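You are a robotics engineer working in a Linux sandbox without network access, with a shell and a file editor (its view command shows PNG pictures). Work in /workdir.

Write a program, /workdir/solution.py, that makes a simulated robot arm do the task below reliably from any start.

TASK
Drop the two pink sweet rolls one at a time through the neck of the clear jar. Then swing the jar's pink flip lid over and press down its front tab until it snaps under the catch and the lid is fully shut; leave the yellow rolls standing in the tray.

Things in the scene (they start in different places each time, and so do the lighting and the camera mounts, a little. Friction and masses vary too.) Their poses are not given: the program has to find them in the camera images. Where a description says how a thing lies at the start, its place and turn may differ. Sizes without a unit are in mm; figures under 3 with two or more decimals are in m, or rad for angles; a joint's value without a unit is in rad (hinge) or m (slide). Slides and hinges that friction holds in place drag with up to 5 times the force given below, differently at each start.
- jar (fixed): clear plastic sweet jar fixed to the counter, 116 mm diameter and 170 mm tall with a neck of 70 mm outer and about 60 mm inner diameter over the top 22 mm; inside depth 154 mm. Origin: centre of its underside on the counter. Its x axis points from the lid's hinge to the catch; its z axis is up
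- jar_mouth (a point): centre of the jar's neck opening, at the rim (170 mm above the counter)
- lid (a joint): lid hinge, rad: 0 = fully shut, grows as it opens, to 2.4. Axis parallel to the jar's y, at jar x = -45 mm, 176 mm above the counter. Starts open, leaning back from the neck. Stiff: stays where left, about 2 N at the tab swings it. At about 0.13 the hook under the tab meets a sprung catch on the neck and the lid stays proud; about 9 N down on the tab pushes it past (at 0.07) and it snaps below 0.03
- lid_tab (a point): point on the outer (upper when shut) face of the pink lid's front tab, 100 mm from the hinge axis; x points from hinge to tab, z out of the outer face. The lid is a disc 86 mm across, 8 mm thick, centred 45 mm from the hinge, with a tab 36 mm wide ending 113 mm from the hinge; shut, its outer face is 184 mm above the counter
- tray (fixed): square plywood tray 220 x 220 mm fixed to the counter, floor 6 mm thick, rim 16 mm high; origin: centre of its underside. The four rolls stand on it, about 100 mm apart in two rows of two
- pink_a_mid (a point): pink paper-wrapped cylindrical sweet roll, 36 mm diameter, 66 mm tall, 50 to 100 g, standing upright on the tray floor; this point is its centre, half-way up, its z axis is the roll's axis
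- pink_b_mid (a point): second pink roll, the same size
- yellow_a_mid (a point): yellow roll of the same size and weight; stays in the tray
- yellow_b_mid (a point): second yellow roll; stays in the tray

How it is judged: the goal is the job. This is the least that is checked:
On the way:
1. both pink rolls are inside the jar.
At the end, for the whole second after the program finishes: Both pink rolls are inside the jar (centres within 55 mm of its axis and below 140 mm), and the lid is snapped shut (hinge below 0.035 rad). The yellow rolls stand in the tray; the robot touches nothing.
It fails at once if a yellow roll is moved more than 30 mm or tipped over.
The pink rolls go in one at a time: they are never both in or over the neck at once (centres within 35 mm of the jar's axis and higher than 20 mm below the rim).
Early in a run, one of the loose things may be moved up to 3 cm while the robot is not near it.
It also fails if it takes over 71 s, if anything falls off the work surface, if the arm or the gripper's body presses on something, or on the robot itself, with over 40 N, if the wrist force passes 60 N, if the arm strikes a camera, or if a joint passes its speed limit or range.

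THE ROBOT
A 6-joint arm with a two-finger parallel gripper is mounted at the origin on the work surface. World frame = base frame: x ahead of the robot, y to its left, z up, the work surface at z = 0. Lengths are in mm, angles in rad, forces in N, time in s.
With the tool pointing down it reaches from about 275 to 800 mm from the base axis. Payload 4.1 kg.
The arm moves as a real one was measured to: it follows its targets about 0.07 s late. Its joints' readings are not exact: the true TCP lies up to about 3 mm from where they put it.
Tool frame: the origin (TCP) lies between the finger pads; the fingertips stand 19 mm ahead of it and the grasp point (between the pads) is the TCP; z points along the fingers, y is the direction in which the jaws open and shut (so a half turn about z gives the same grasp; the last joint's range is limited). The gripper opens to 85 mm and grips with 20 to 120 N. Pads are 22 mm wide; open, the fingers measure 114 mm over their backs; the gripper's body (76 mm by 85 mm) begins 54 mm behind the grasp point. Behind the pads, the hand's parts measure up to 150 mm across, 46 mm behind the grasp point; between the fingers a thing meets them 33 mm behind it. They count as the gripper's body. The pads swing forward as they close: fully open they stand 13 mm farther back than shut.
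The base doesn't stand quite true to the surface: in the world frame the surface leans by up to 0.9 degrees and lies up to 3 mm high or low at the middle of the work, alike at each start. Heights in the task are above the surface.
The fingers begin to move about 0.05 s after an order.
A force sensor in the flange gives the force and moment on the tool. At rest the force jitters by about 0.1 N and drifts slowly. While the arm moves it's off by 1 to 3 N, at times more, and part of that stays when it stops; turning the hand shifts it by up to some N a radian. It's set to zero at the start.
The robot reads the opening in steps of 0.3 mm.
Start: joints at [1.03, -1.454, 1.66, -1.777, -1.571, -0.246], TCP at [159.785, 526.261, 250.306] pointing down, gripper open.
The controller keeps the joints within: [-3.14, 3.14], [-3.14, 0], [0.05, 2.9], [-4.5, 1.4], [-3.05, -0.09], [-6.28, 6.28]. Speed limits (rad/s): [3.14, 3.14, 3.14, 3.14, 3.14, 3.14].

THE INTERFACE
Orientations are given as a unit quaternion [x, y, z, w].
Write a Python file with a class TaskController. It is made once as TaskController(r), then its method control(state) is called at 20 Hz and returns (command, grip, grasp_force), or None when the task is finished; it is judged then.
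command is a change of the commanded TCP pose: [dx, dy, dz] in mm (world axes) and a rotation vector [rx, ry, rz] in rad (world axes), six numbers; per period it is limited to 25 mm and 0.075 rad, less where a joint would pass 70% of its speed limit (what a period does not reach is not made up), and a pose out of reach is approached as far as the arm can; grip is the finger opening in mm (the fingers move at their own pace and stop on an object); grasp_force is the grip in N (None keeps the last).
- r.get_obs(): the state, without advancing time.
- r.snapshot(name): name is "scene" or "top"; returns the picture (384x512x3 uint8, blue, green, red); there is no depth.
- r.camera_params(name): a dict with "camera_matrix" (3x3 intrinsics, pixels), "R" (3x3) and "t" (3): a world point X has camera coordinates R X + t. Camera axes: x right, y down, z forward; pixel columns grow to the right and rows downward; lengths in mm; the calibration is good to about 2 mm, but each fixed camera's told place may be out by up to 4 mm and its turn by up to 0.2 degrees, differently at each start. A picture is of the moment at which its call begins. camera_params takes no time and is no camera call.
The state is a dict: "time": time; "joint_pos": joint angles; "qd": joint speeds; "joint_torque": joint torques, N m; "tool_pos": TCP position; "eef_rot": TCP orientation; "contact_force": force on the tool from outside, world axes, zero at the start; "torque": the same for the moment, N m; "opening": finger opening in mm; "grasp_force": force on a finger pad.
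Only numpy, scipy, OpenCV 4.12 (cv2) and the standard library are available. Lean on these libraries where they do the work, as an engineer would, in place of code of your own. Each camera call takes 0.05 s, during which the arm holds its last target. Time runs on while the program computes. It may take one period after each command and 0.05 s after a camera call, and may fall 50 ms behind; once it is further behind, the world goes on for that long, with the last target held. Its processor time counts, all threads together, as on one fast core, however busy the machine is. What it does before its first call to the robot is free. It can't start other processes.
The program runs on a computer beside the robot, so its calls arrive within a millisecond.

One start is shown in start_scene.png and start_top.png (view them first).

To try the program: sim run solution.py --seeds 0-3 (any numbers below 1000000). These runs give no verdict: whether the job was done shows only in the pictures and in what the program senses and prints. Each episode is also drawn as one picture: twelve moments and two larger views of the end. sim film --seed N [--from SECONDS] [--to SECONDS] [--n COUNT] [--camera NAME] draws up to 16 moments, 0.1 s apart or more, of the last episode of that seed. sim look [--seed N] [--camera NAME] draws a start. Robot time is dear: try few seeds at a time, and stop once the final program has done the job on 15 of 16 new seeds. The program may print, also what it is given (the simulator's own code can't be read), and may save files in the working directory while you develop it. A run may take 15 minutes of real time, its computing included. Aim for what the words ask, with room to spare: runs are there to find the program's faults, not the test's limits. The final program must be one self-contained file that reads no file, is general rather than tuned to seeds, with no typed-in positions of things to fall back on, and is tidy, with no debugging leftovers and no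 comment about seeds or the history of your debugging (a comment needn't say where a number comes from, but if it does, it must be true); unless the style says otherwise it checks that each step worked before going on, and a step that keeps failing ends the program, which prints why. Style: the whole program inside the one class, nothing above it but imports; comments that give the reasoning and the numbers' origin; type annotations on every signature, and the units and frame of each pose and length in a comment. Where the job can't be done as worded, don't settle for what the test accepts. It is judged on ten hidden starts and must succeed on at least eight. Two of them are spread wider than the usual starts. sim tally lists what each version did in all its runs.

View /workdir/start_scene.png

View /workdir/start_top.png

```bash
cd /workdir; ls -la; sim --help; nproc; python3 -c "import cv2,scipy,numpy;print(cv2.__version__,scipy.__version__,numpy.__version__)"
```

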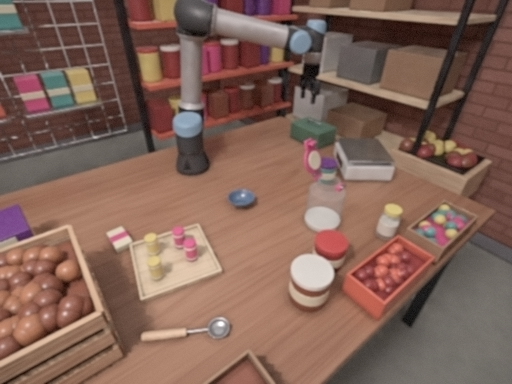

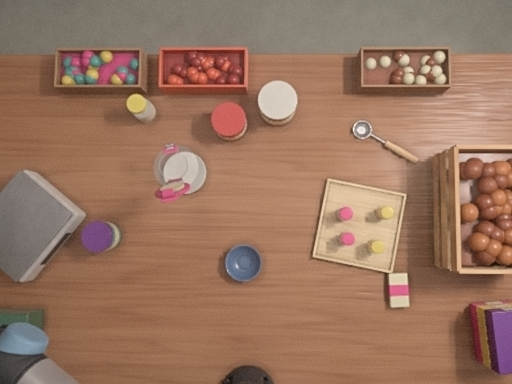

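```text
total 564
drwxr-xr-x  3 agent agent   4096 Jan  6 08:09 .
drwxr-xr-x 23 root  root    4096 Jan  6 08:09 ..
drwxr-xr-x  2 agent agent   4096 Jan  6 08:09 pics
-rw-r--r--  1 agent agent 280370 Jan  1  1970 start_scene.png
-rw-r--r--  1 agent agent 278678 Jan  1  1970 start_top.png
usage: sim [-h] {run,look,film,tally} ...

positional arguments:
  {run,look,film,tally}

options:
  -h, --help            show this help message and exit
4
4.12.0 1.16.1 2.3.5
```

```bash
cd /workdir; sim run --help; sim look --help; sim film --help; sim tally --help; ls pics
cat > grab.py <<'E'
import numpy as np, cv2, pickle, os, time
class TaskController:
    def __init__(s, r):
        s.r=r
    def control(s, st):
        d={'st':st}
        for n in ('top','scene'):
            d[n]=[s.r.snapshot(n) for _ in range(4)]
            d[n+'_p']=s.r.camera_params(n)
        os.makedirs('/workdir/data',exist_ok=True)
        k=len(os.listdir('/workdir/data'))
        pickle.dump(d,open('/workdir/data/%d.pkl'%time.time_ns(),'wb'))
        print(st, d['top_p'], d['scene_p'])
        return None
E
sim run grab.py --seeds 0
```

```text
usage: sim run [-h] [--seeds SEEDS] [--film] program

positional arguments:
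  program

options:
  -h, --help     show this help message and exit
  --seeds SEEDS
  --film
usage: sim look [-h] [--seed SEED] [--camera CAMERA]

options:
  -h, --help       show this help message and exit
  --seed SEED
  --camera CAMERA
usage: sim film [-h] [--seed SEED] [--from START] [--to STOP] [--n N]
                [--camera CAMERA]

options:
  -h, --help       show this help message and exit
  --seed SEED
  --from START
  --to STOP
  --n N
  --camera CAMERA
usage: sim tally [-h] [program]

positional arguments:
  program

options:
  -h, --help  show this help message and exit
seed 0: ran (1.7 s)
  peaks (forces smoothed over 0.04 s; joint_speed as a share of its limit): {'wrist_N': 0.02, 'joint_speed': 0.0}
  printed:
    {'time': 0.0, 'joint_pos': array([ 1.029888, -1.453512,  1.660032, -1.777296, -1.5708  , -0.246144]), 'qd': array([ 3.37478103e-04, -2.43204878e-04, -9.38457322e-04,  6.88999200e-05,
           -4.62633841e-04,  1.78339461e-04]), 'joint_torque': array([ 1.90706961e-01, -2.81520112e+01, -2.26184244e+01, -2.52022176e+00,
           -2.67162285e-03,  9.13749900e-03]), 'tool_pos': array([159.7843188 , 526.24775087, 250.29665075]), 'eef_rot': array([ 8.03279014e-01,  5.95602909e-01, -8.69153476e-06,  5.57897663e-06]), 'contact_force': array([0., 0., 0.]), 'torque': array([-7.98158269e-05, -1.12303418e-03,  6.79335057e-04]), 'grasp_force': 0.0, 'opening': 85.407} {'camera_matrix': array([[467.40176966,   0.        , 261.73589281],
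           [  0.        , 467.40176966, 190.20415742],
           [  0.        ,   0.        ,   1.        ]]), 'R': array([[ 0.01256154, -0.9999053 , -0.00562072],
           [-0.99767691, -0.01215675, -0.06702982],
           [ 0.06695515,  0.00644966, -0.99773514]]), 't': array([ -68.14263549,  535.73758412, 1290.12669785])} {'camera_matrix': array([[290.6076759 ,   0.        , 254.81119595],
           [  0.        , 290.6076759 , 194.46566419],
           [  0.        ,   0.        ,   1.        ]]), 'R': array([[ 0.62704201,  0.77889112,  0.01212186],
           [ 0.45898965, -0.35684462, -0.81362794],
           [-0.62940196,  0.5157427 , -0.58125953]]), 't': array([-274.85676269, -129.33876722, 1328.70659356])}
1 run
```

```bash
cd /workdir; sim look --seed 1; sim look --seed 1 --camera top; ls -la pics data; python3 -c "
import cv2;print([cv2.imread('pics/'+f).shape for f in __import__('os').listdir('pics')])"
```

```text
picture: /workdir/pics/look_1.png
picture: /workdir/pics/look_2.png
data:
total 4620
drwxr-xr-x 2 agent agent    4096 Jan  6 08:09 .
drwxr-xr-x 4 agent agent    4096 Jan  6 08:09 ..
-rw-r--r-- 1 agent agent 4720339 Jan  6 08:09 1799222975820219818.pkl

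pics:
total 572
drwxr-xr-x 2 agent agent   4096 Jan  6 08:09 .
drwxr-xr-x 4 agent agent   4096 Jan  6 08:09 ..
-rw-r--r-- 1 agent agent 289441 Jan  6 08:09 look_1.png
-rw-r--r-- 1 agent agent 283732 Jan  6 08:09 look_2.png
[(384, 512, 3), (384, 512, 3)]
```

```bash
cd /workdir; sed -i '/print(st/d; s/range(4)/range(3)/' grab.py; sim run grab.py --seeds 1-11 | grep -c ran; cat > load.py <<'E'
import pickle,glob,numpy as np,cv2
D=[pickle.load(open(f,'rb')) for f in sorted(glob.glob('/workdir/data/*.pkl'))]
def avg(d,n): return np.mean(d[n],axis=0)
E
python3 -c "
from load import *
for n in ('top','scene'):
    ims=[avg(d,n).astype('uint8') for d in D]
    cv2.imwrite('m_%s.png'%n,np.vstack([np.hstack(ims[i*3:i*3+3]) for i in range(4)]))
for d in D:
    print(np.std(np.array(d['top'],float),axis=0).mean(), [(-d[n+'_p']['R'].T@d[n+'_p']['t']).round() for n in ('top','scene')], d['top_p']['camera_matrix'][:2].round(1).ravel())
"
```

View /workdir/m_top.png

View /workdir/m_scene.png

```text
11
1.876763694640738 [array([ 449.,  -70., 1323.]), array([1068., -517.,  670.])] [467.4   0.  261.7   0.  467.4 190.2]
1.5832472205422876 [array([ 451.,  -50., 1306.]), array([1051., -497.,  673.])] [467.4   0.  261.7   0.  467.4 190.2]
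1.593325689308296 [array([ 476.,  -81., 1339.]), array([1058., -493.,  668.])] [467.4   0.  261.7   0.  467.4 190.2]
1.6820523575093798 [array([ 467.,  -79., 1331.]), array([1081., -502.,  660.])] [467.4   0.  261.7   0.  467.4 190.2]
1.6601670969562767 [array([ 447.,  -78., 1305.]), array([1041., -493.,  667.])] [467.4   0.  261.7   0.  467.4 190.2]
1.5963381481187164 [array([ 454.,  -70., 1338.]), array([1079., -497.,  668.])] [467.4   0.  261.7   0.  467.4 190.2]
1.517642204852018 [array([ 436.,  -70., 1314.]), array([1044., -512.,  647.])] [467.4   0.  261.7   0.  467.4 190.2]
1.8116173616245195 [array([ 450.,  -55., 1339.]), array([1066., -479.,  666.])] [467.4   0.  261.7   0.  467.4 190.2]
1.7846934575333324 [array([ 446.,  -66., 1303.]), array([1070., -491.,  676.])] [467.4   0.  261.7   0.  467.4 190.2]
1.6297344644166456 [array([ 463.,  -76., 1322.]), array([1040., -498.,  675.])] [467.4   0.  261.7   0.  467.4 190.2]
1.558917927366254 [array([ 446.,  -76., 1327.]), array([1079., -506.,  649.])] [467.4   0.  261.7   0.  467.4 190.2]
1.6057532125933243 [array([ 462.,  -69., 1340.]), array([1050., -503.,  680.])] [467.4   0.  261.7   0.  467.4 190.2]
```

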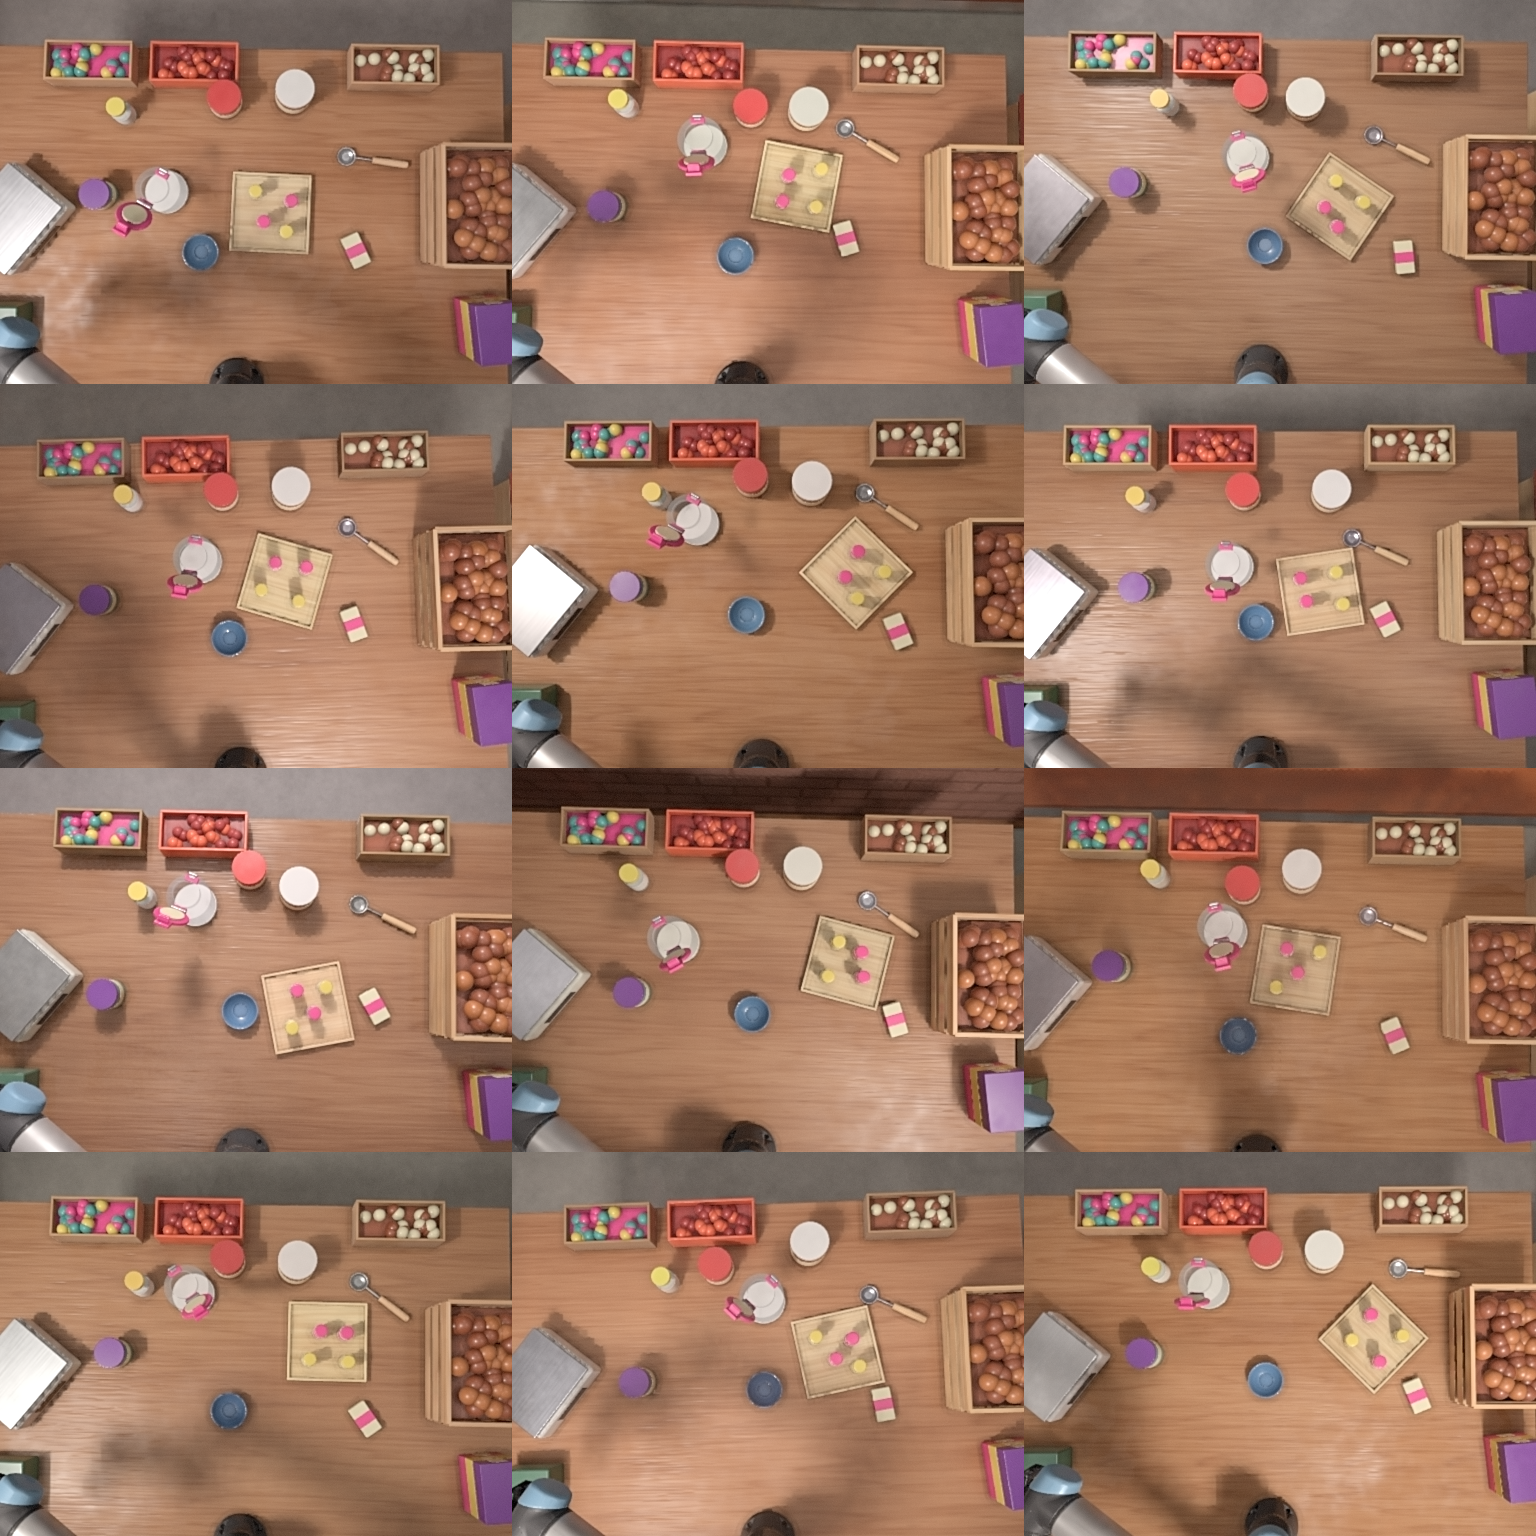

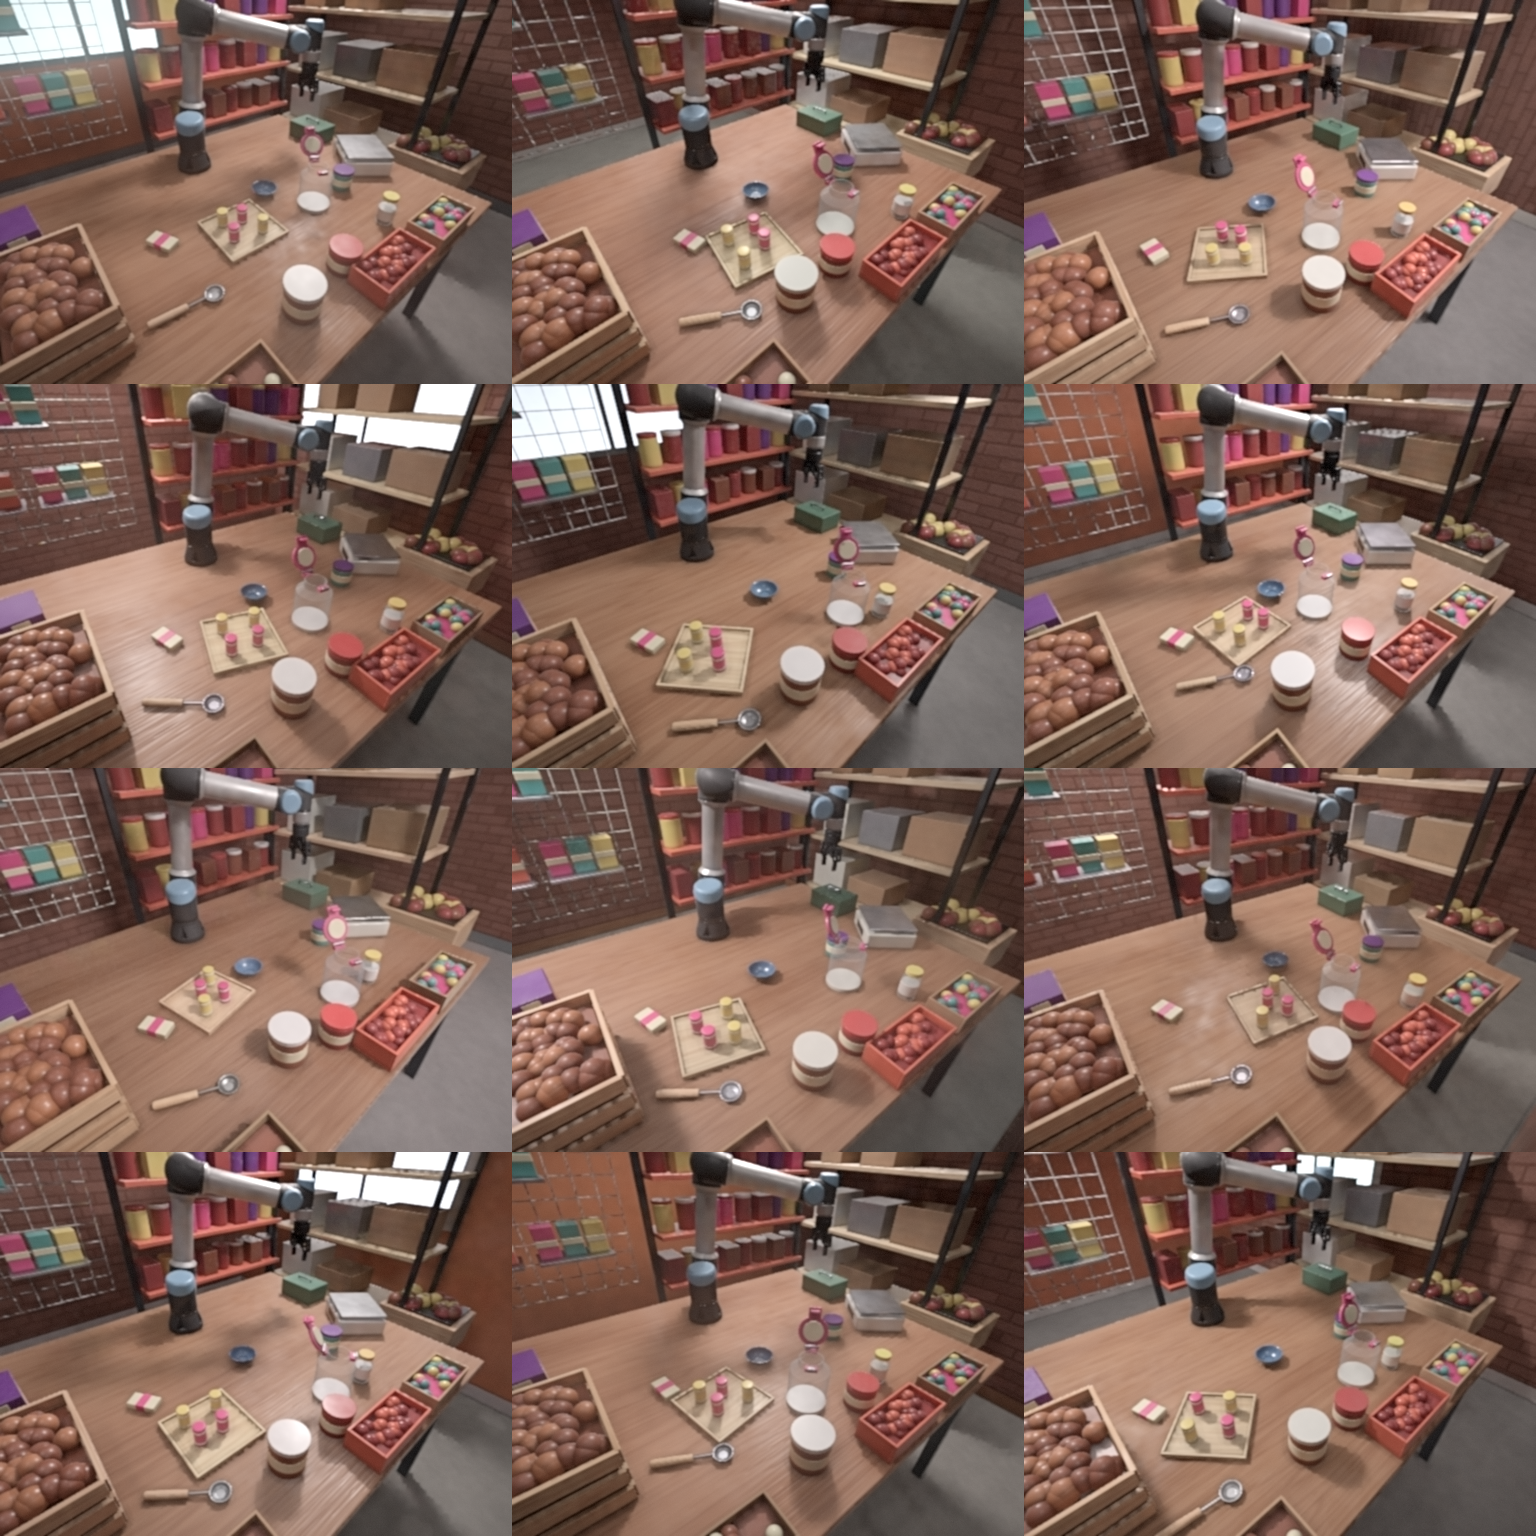

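```bash
cd /workdir; python3 -c "
from load import *
ct=[(152,200),(188,146),(222,162),(192,182),(172,136),(204,186),(186,136),(162,174),(198,166),(192,140),(246,146),(176,134)]
cs=[(313,170),(322,190),(292,204),(309,200),(334,192),(288,190),(337,186),(328,178),(308,198),(328,206),(297,210),(330,188)]
for n,c,h,k in (('top',ct,42,5),('scene',cs,58,4)):
    ims=[cv2.resize(avg(d,n)[y-h:y+h,x-h:x+h].astype('float32'),None,fx=k,fy=k,interpolation=cv2.INTER_CUBIC).clip(0,255).astype('uint8') for d,(x,y) in zip(D,c)]
    cv2.imwrite('m_%s.png'%n,np.vstack([np.hstack(ims[i*4:i*4+4]) for i in range(3)]))
"
```

View /workdir/m_top.png

View /workdir/m_scene.png

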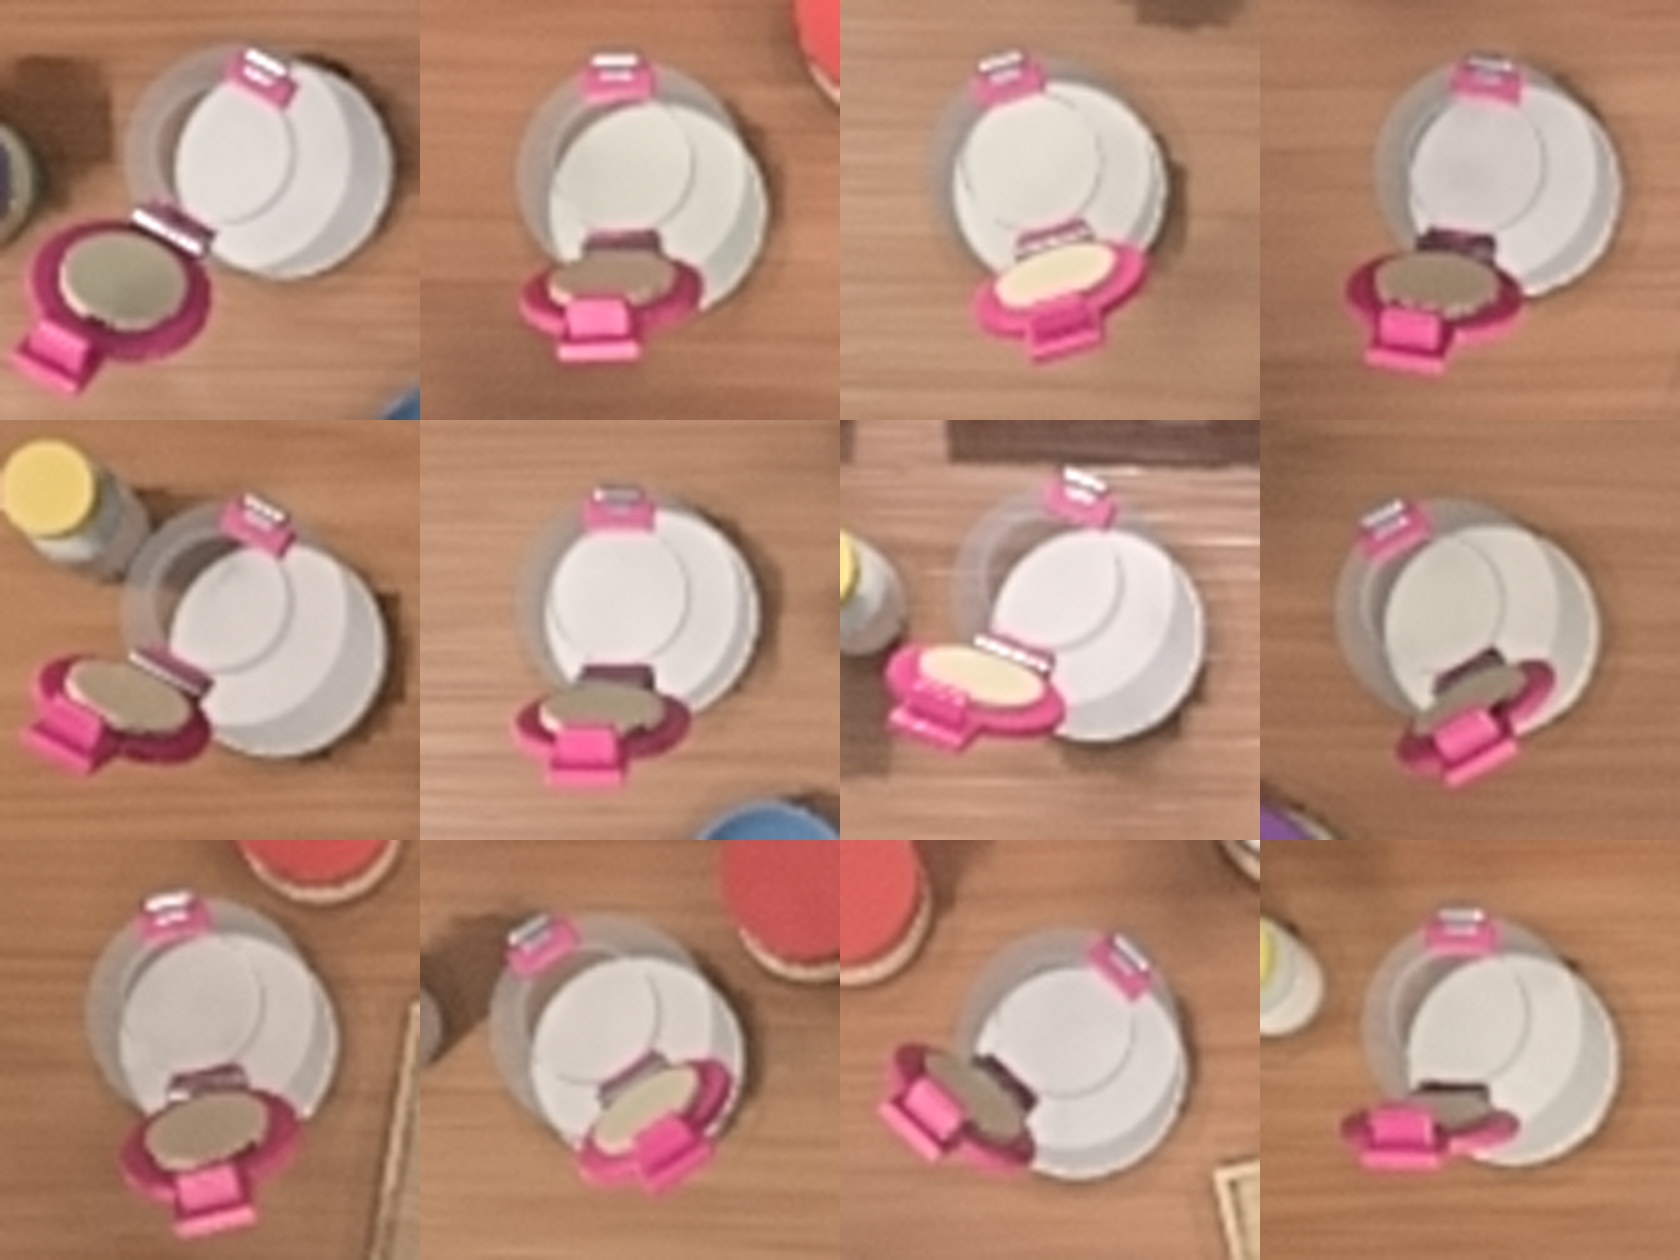

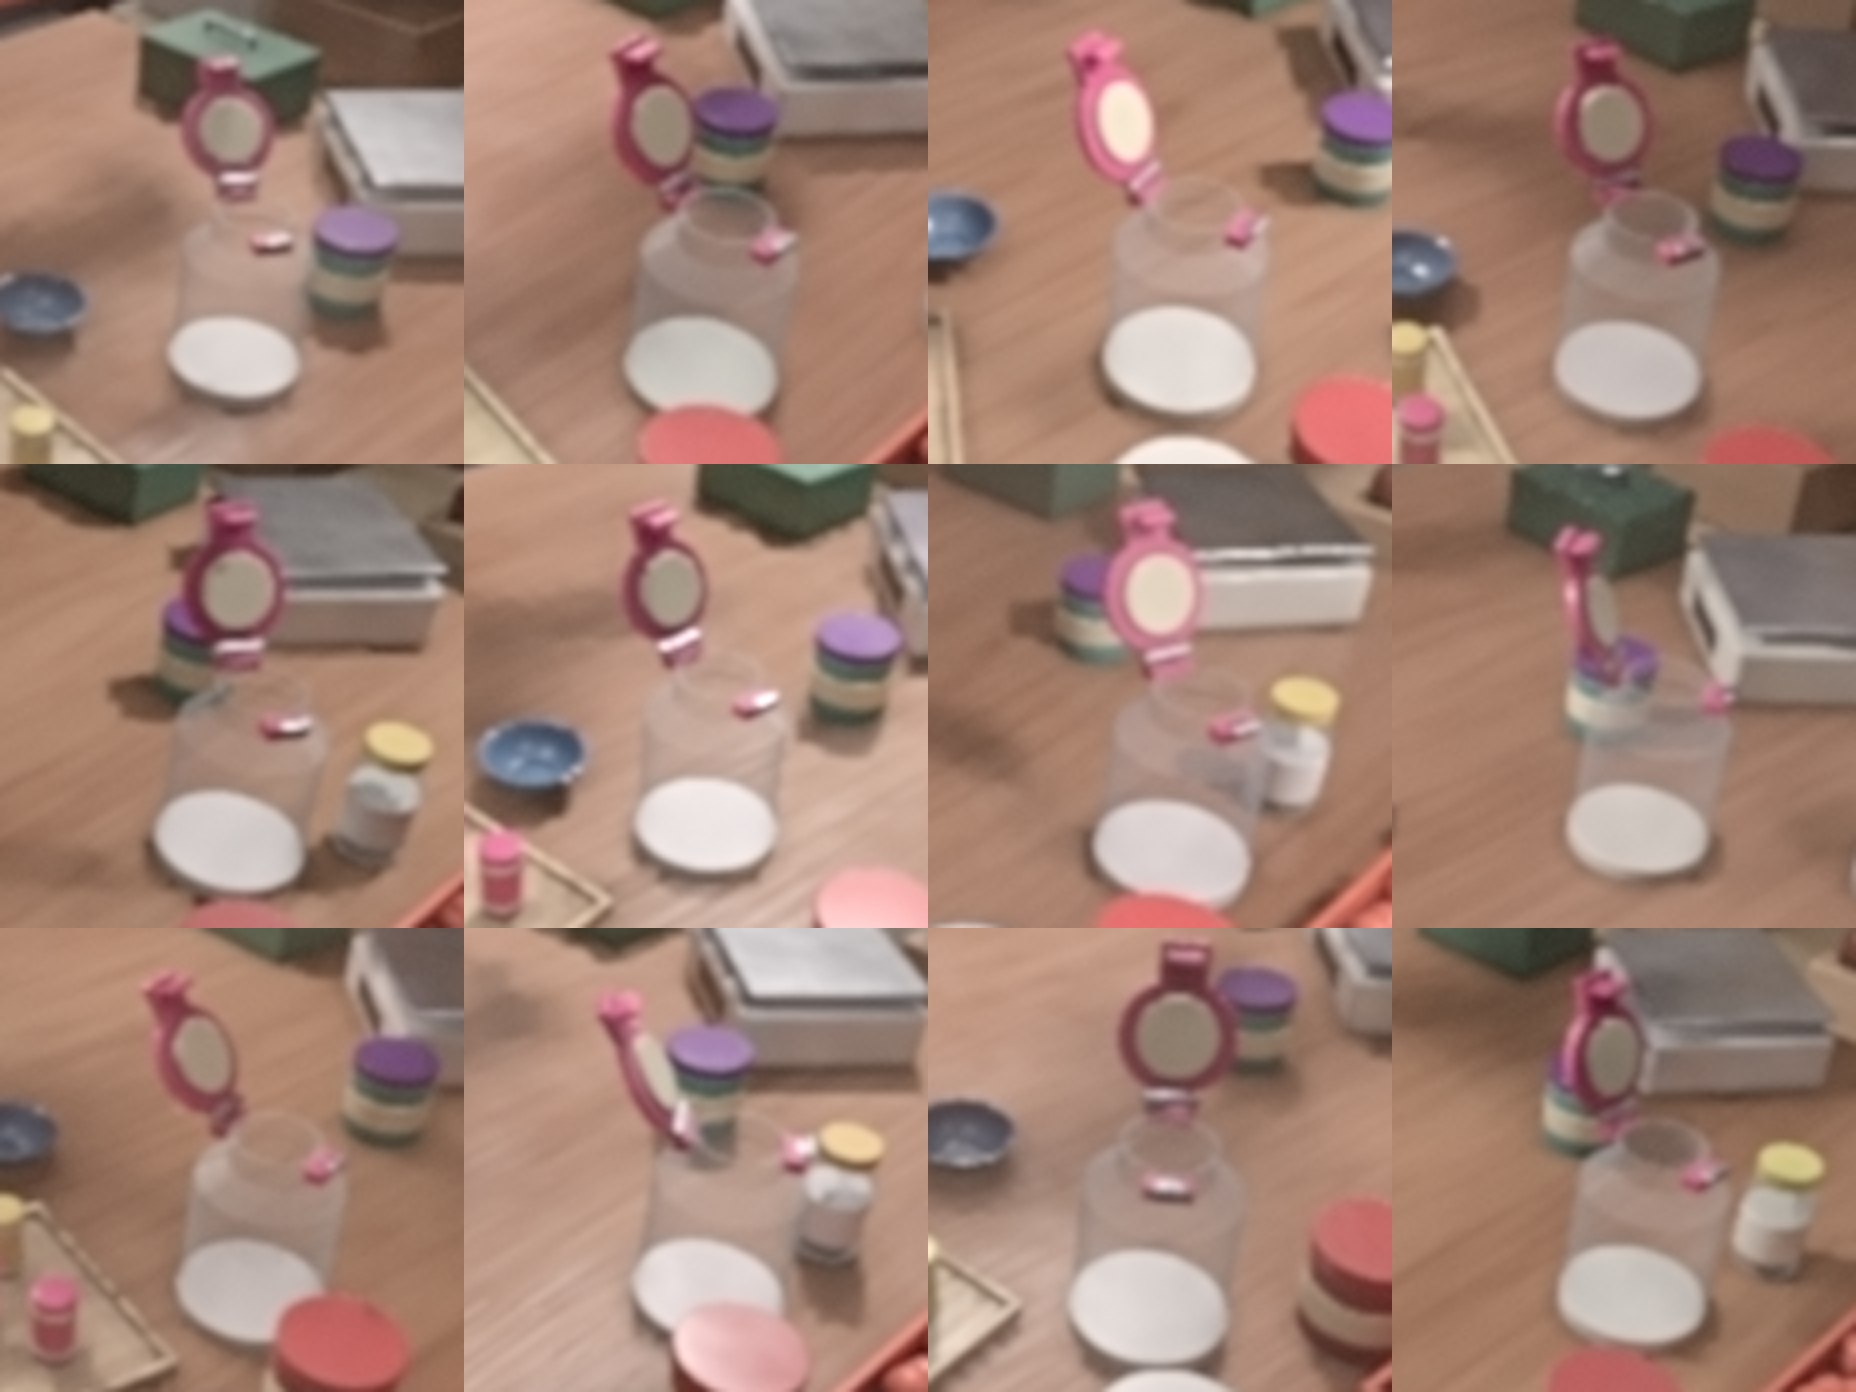

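```bash
cd /workdir; python3 -c "
from load import *
ct=[(272,212),(286,186),(316,206),(286,196),(344,188),(296,206),(308,240),(336,194),(272,202),(328,190),(326,198),(348,186)]
ims=[cv2.resize(avg(d,'top')[y-60:y+60,x-60:x+60].astype('float32'),None,fx=3.5,fy=3.5,interpolation=cv2.INTER_CUBIC).clip(0,255).astype('uint8') for d,(x,y) in zip(D,ct)]
cv2.imwrite('m_top.png',np.vstack([np.hstack(ims[i*4:i*4+4]) for i in range(3)]))
ims=[]
for d in D[:12:2]:
    a=avg(d,'top').astype('float32')+1; b,g,r=cv2.split(a); s=r+g+b
    pink=(b-g)/s; yel=(g-b)/s; tray=(2*g-r-b)/s
    ims.append(np.hstack([(pink+.1)*255/.25,yel*255/.25,(tray+.05)*255/.2]).clip(0,255).astype('uint8'))
cv2.imwrite('m_scene.png',np.vstack(ims[:4]))
"
```

View /workdir/m_top.png

View /workdir/m_scene.png

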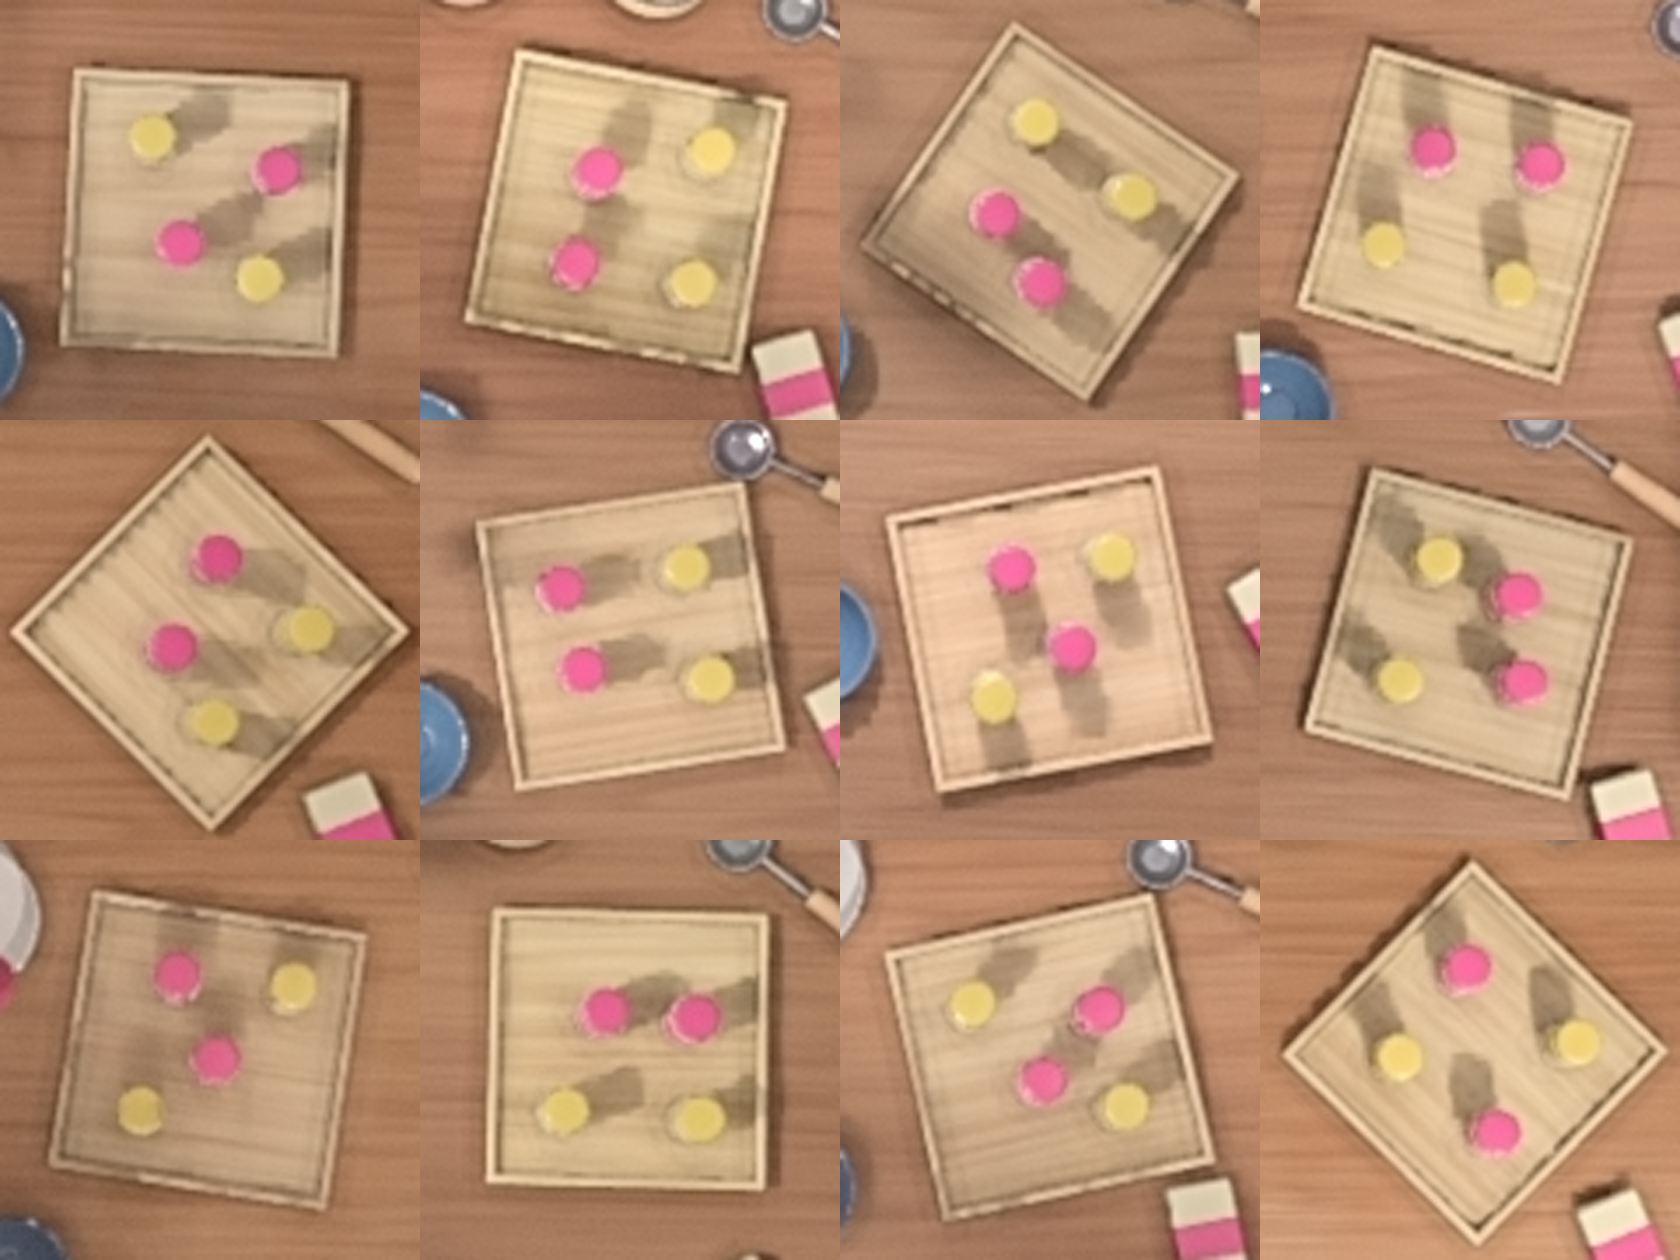

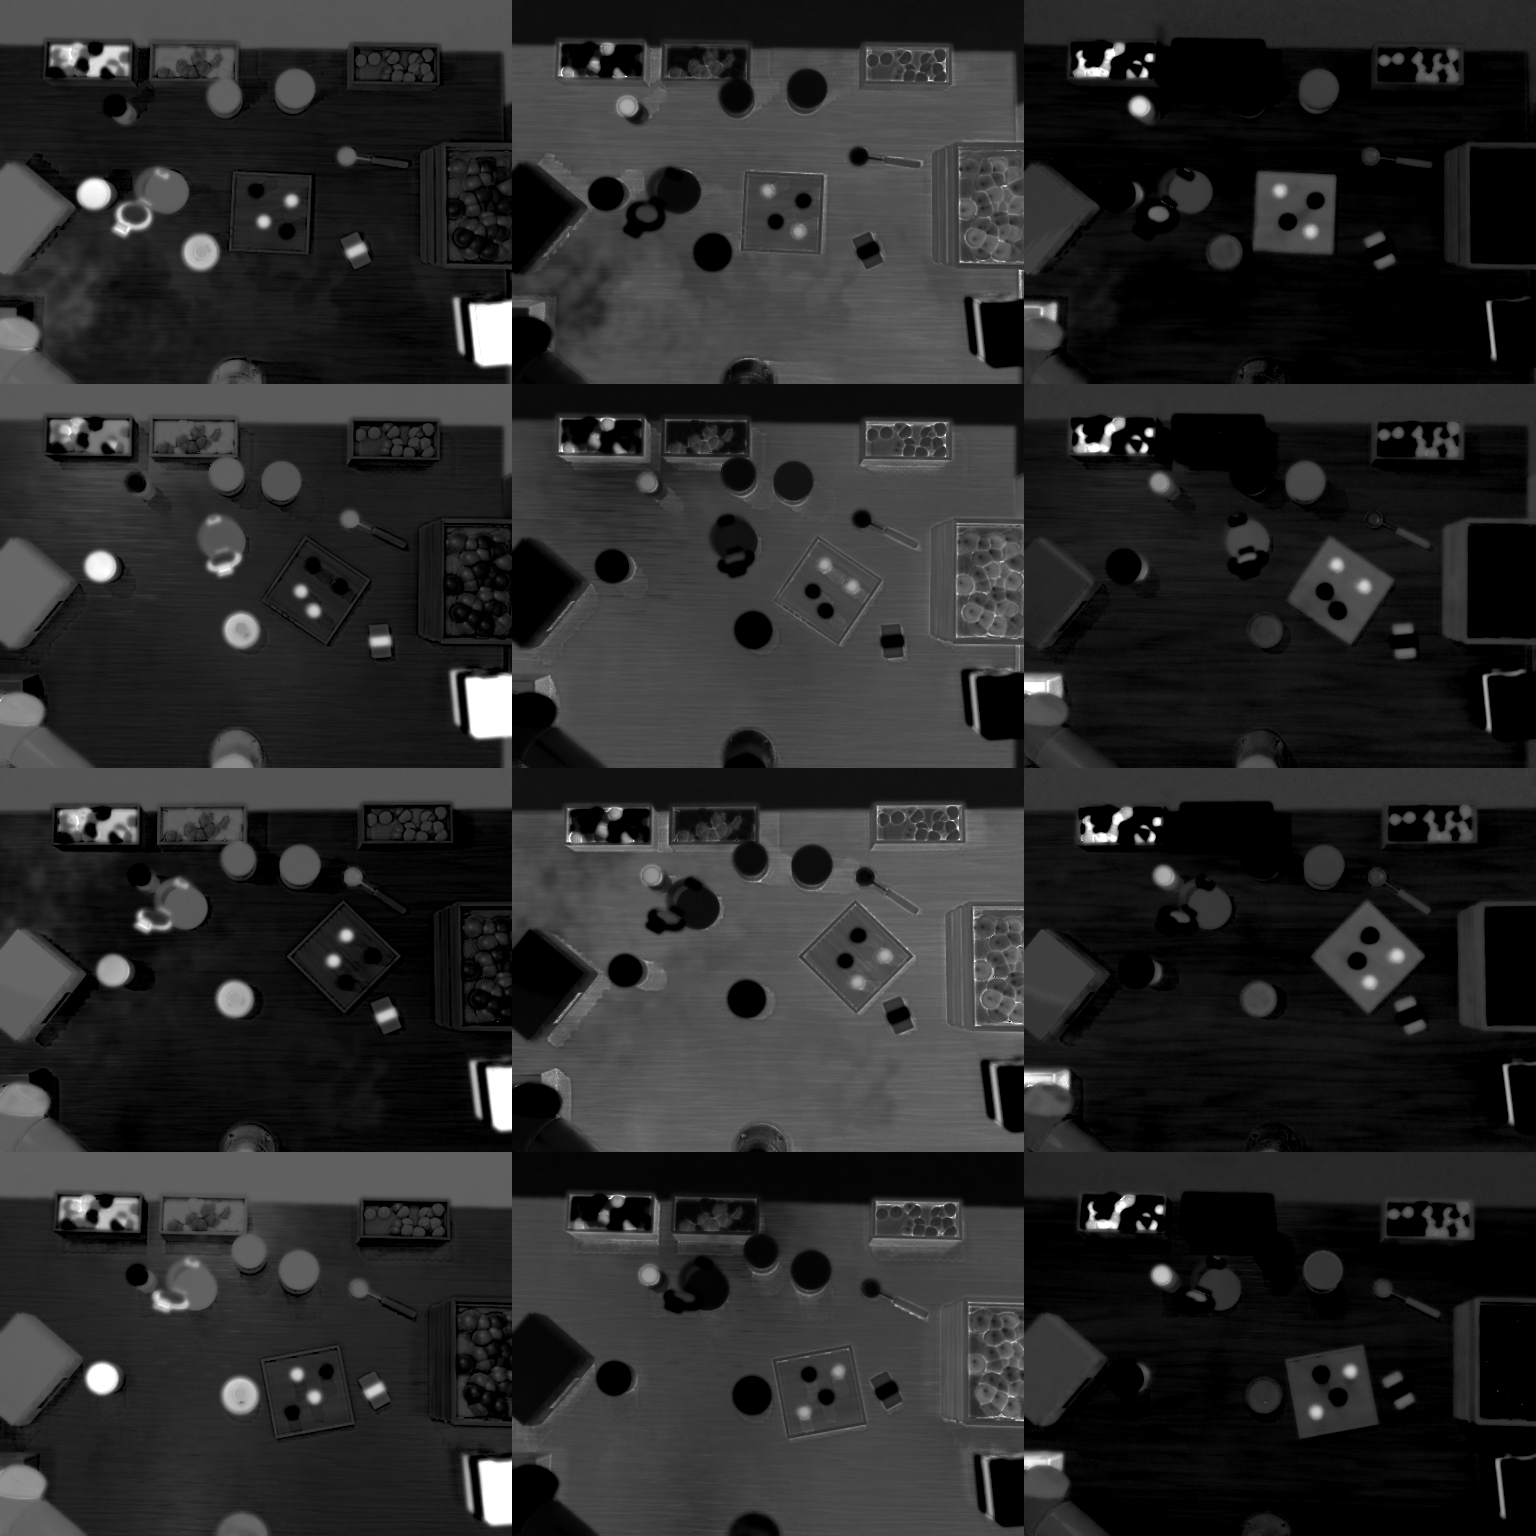

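```bash
cd /workdir; cat > p1.py <<'E'
from load import *
from scipy.optimize import least_squares, minimize
from scipy.ndimage import map_coordinates, gaussian_filter1d
def Pm(p): return p['camera_matrix']@np.c_[p['R'],p['t']]
def proj(P,X):
    h=X@P[:,:3].T+P[:,3]; return h[...,:2]/h[...,2:]
def back(P,uv,z):
    H=np.c_[P[:,:2],P[:,2]*z+P[:,3]]; h=np.linalg.solve(H,np.r_[uv,1]); return h[:2]/h[2]
def samp(im,P,X):
    uv=proj(P,X); return map_coordinates(im,[uv[...,1],uv[...,0]],order=1,mode='nearest')
def circle(im,P,c,z,r0,w):
    a=np.linspace(0,2*np.pi,90,endpoint=False); u=np.c_[np.cos(a),np.sin(a)]
    for w_ in (w,w*.6):
        rr=np.arange(r0-w_,r0+w_,.25)
        xy=c+u[:,None]*rr[:,None]
        v=samp(im,P,np.concatenate([xy,np.full(xy.shape[:2]+(1,),z)],-1))
        g=-gaussian_filter1d(v,5,order=1,axis=1,mode='nearest')
        k=g.argmax(1); pts=xy[np.arange(90),k]; ok=g.max(1)>.4*np.median(g.max(1))
        s=least_squares(lambda p:np.linalg.norm(pts[ok]-p[:2],axis=1)-p[2],np.r_[c,r0],loss='cauchy',f_scale=.7)
        c=s.x[:2]
    return s.x,(abs(s.fun)<1.5).sum()
ct=[(166,191),(190,149),(224,156),(199,178),(185,139),(208,180),(195,137),(164,173),(200,164),(194,143),(252,148),(183,135)]
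if __name__=='__main__':
  for d,c in zip(D,ct):
    Pt,Ps=Pm(d['top_p']),Pm(d['scene_p'])
    t,s=avg(d,'top'),avg(d,'scene')
    a,n=circle(t.min(2),Pt,back(Pt,c,16),16,55,12)
    b,m=circle(s.min(2),Ps,a[:2],16,55,16)
    print(a.round(1),n,b.round(1),m,(b-a).round(1))
E
python3 p1.py
```

```text
[529.9 206.2  60. ] 81 [524.7 211.8  61. ] 85 [-5.2  5.5  1. ]
[660.7 117.   59.1] 35 [665.3 112.8  60.8] 74 [ 4.6 -4.2  1.6]
[603.   44.3  59.7] 67 [603.   47.6  61.1] 90 [-0.1  3.4  1.5]
[593.5  99.7  59.7] 65 [589.3 104.1  61. ] 89 [-4.1  4.4  1.3]
[668.1 183.4  60.1] 72 [660.7 188.2  61.3] 83 [-7.4  4.8  1.3]
[551.   79.9  59.7] 62 [548.9  81.1  61.2] 79 [-2.1  1.2  1.4]
[687.5 151.   60.1] 75 [686.9 156.7  61.5] 80 [-0.6  5.7  1.4]
[576.5 213.7  60.1] 79 [582.1 212.9  61.1] 87 [ 5.6 -0.8  1. ]
[624.1  96.7  59.9] 70 [618.9  99.8  61.2] 68 [-5.2  3.1  1.3]
[685.5 150.2  59.8] 70 [677.6 153.8  60.9] 58 [-7.8  3.6  1.1]
[653.   -5.4  59.8] 65 [657.   -2.   60.4] 85 [3.9 3.4 0.6]
[666.8 180.1  60.1] 80 [668.3 177.   61. ] 86 [ 1.5 -3.1  0.8]
```

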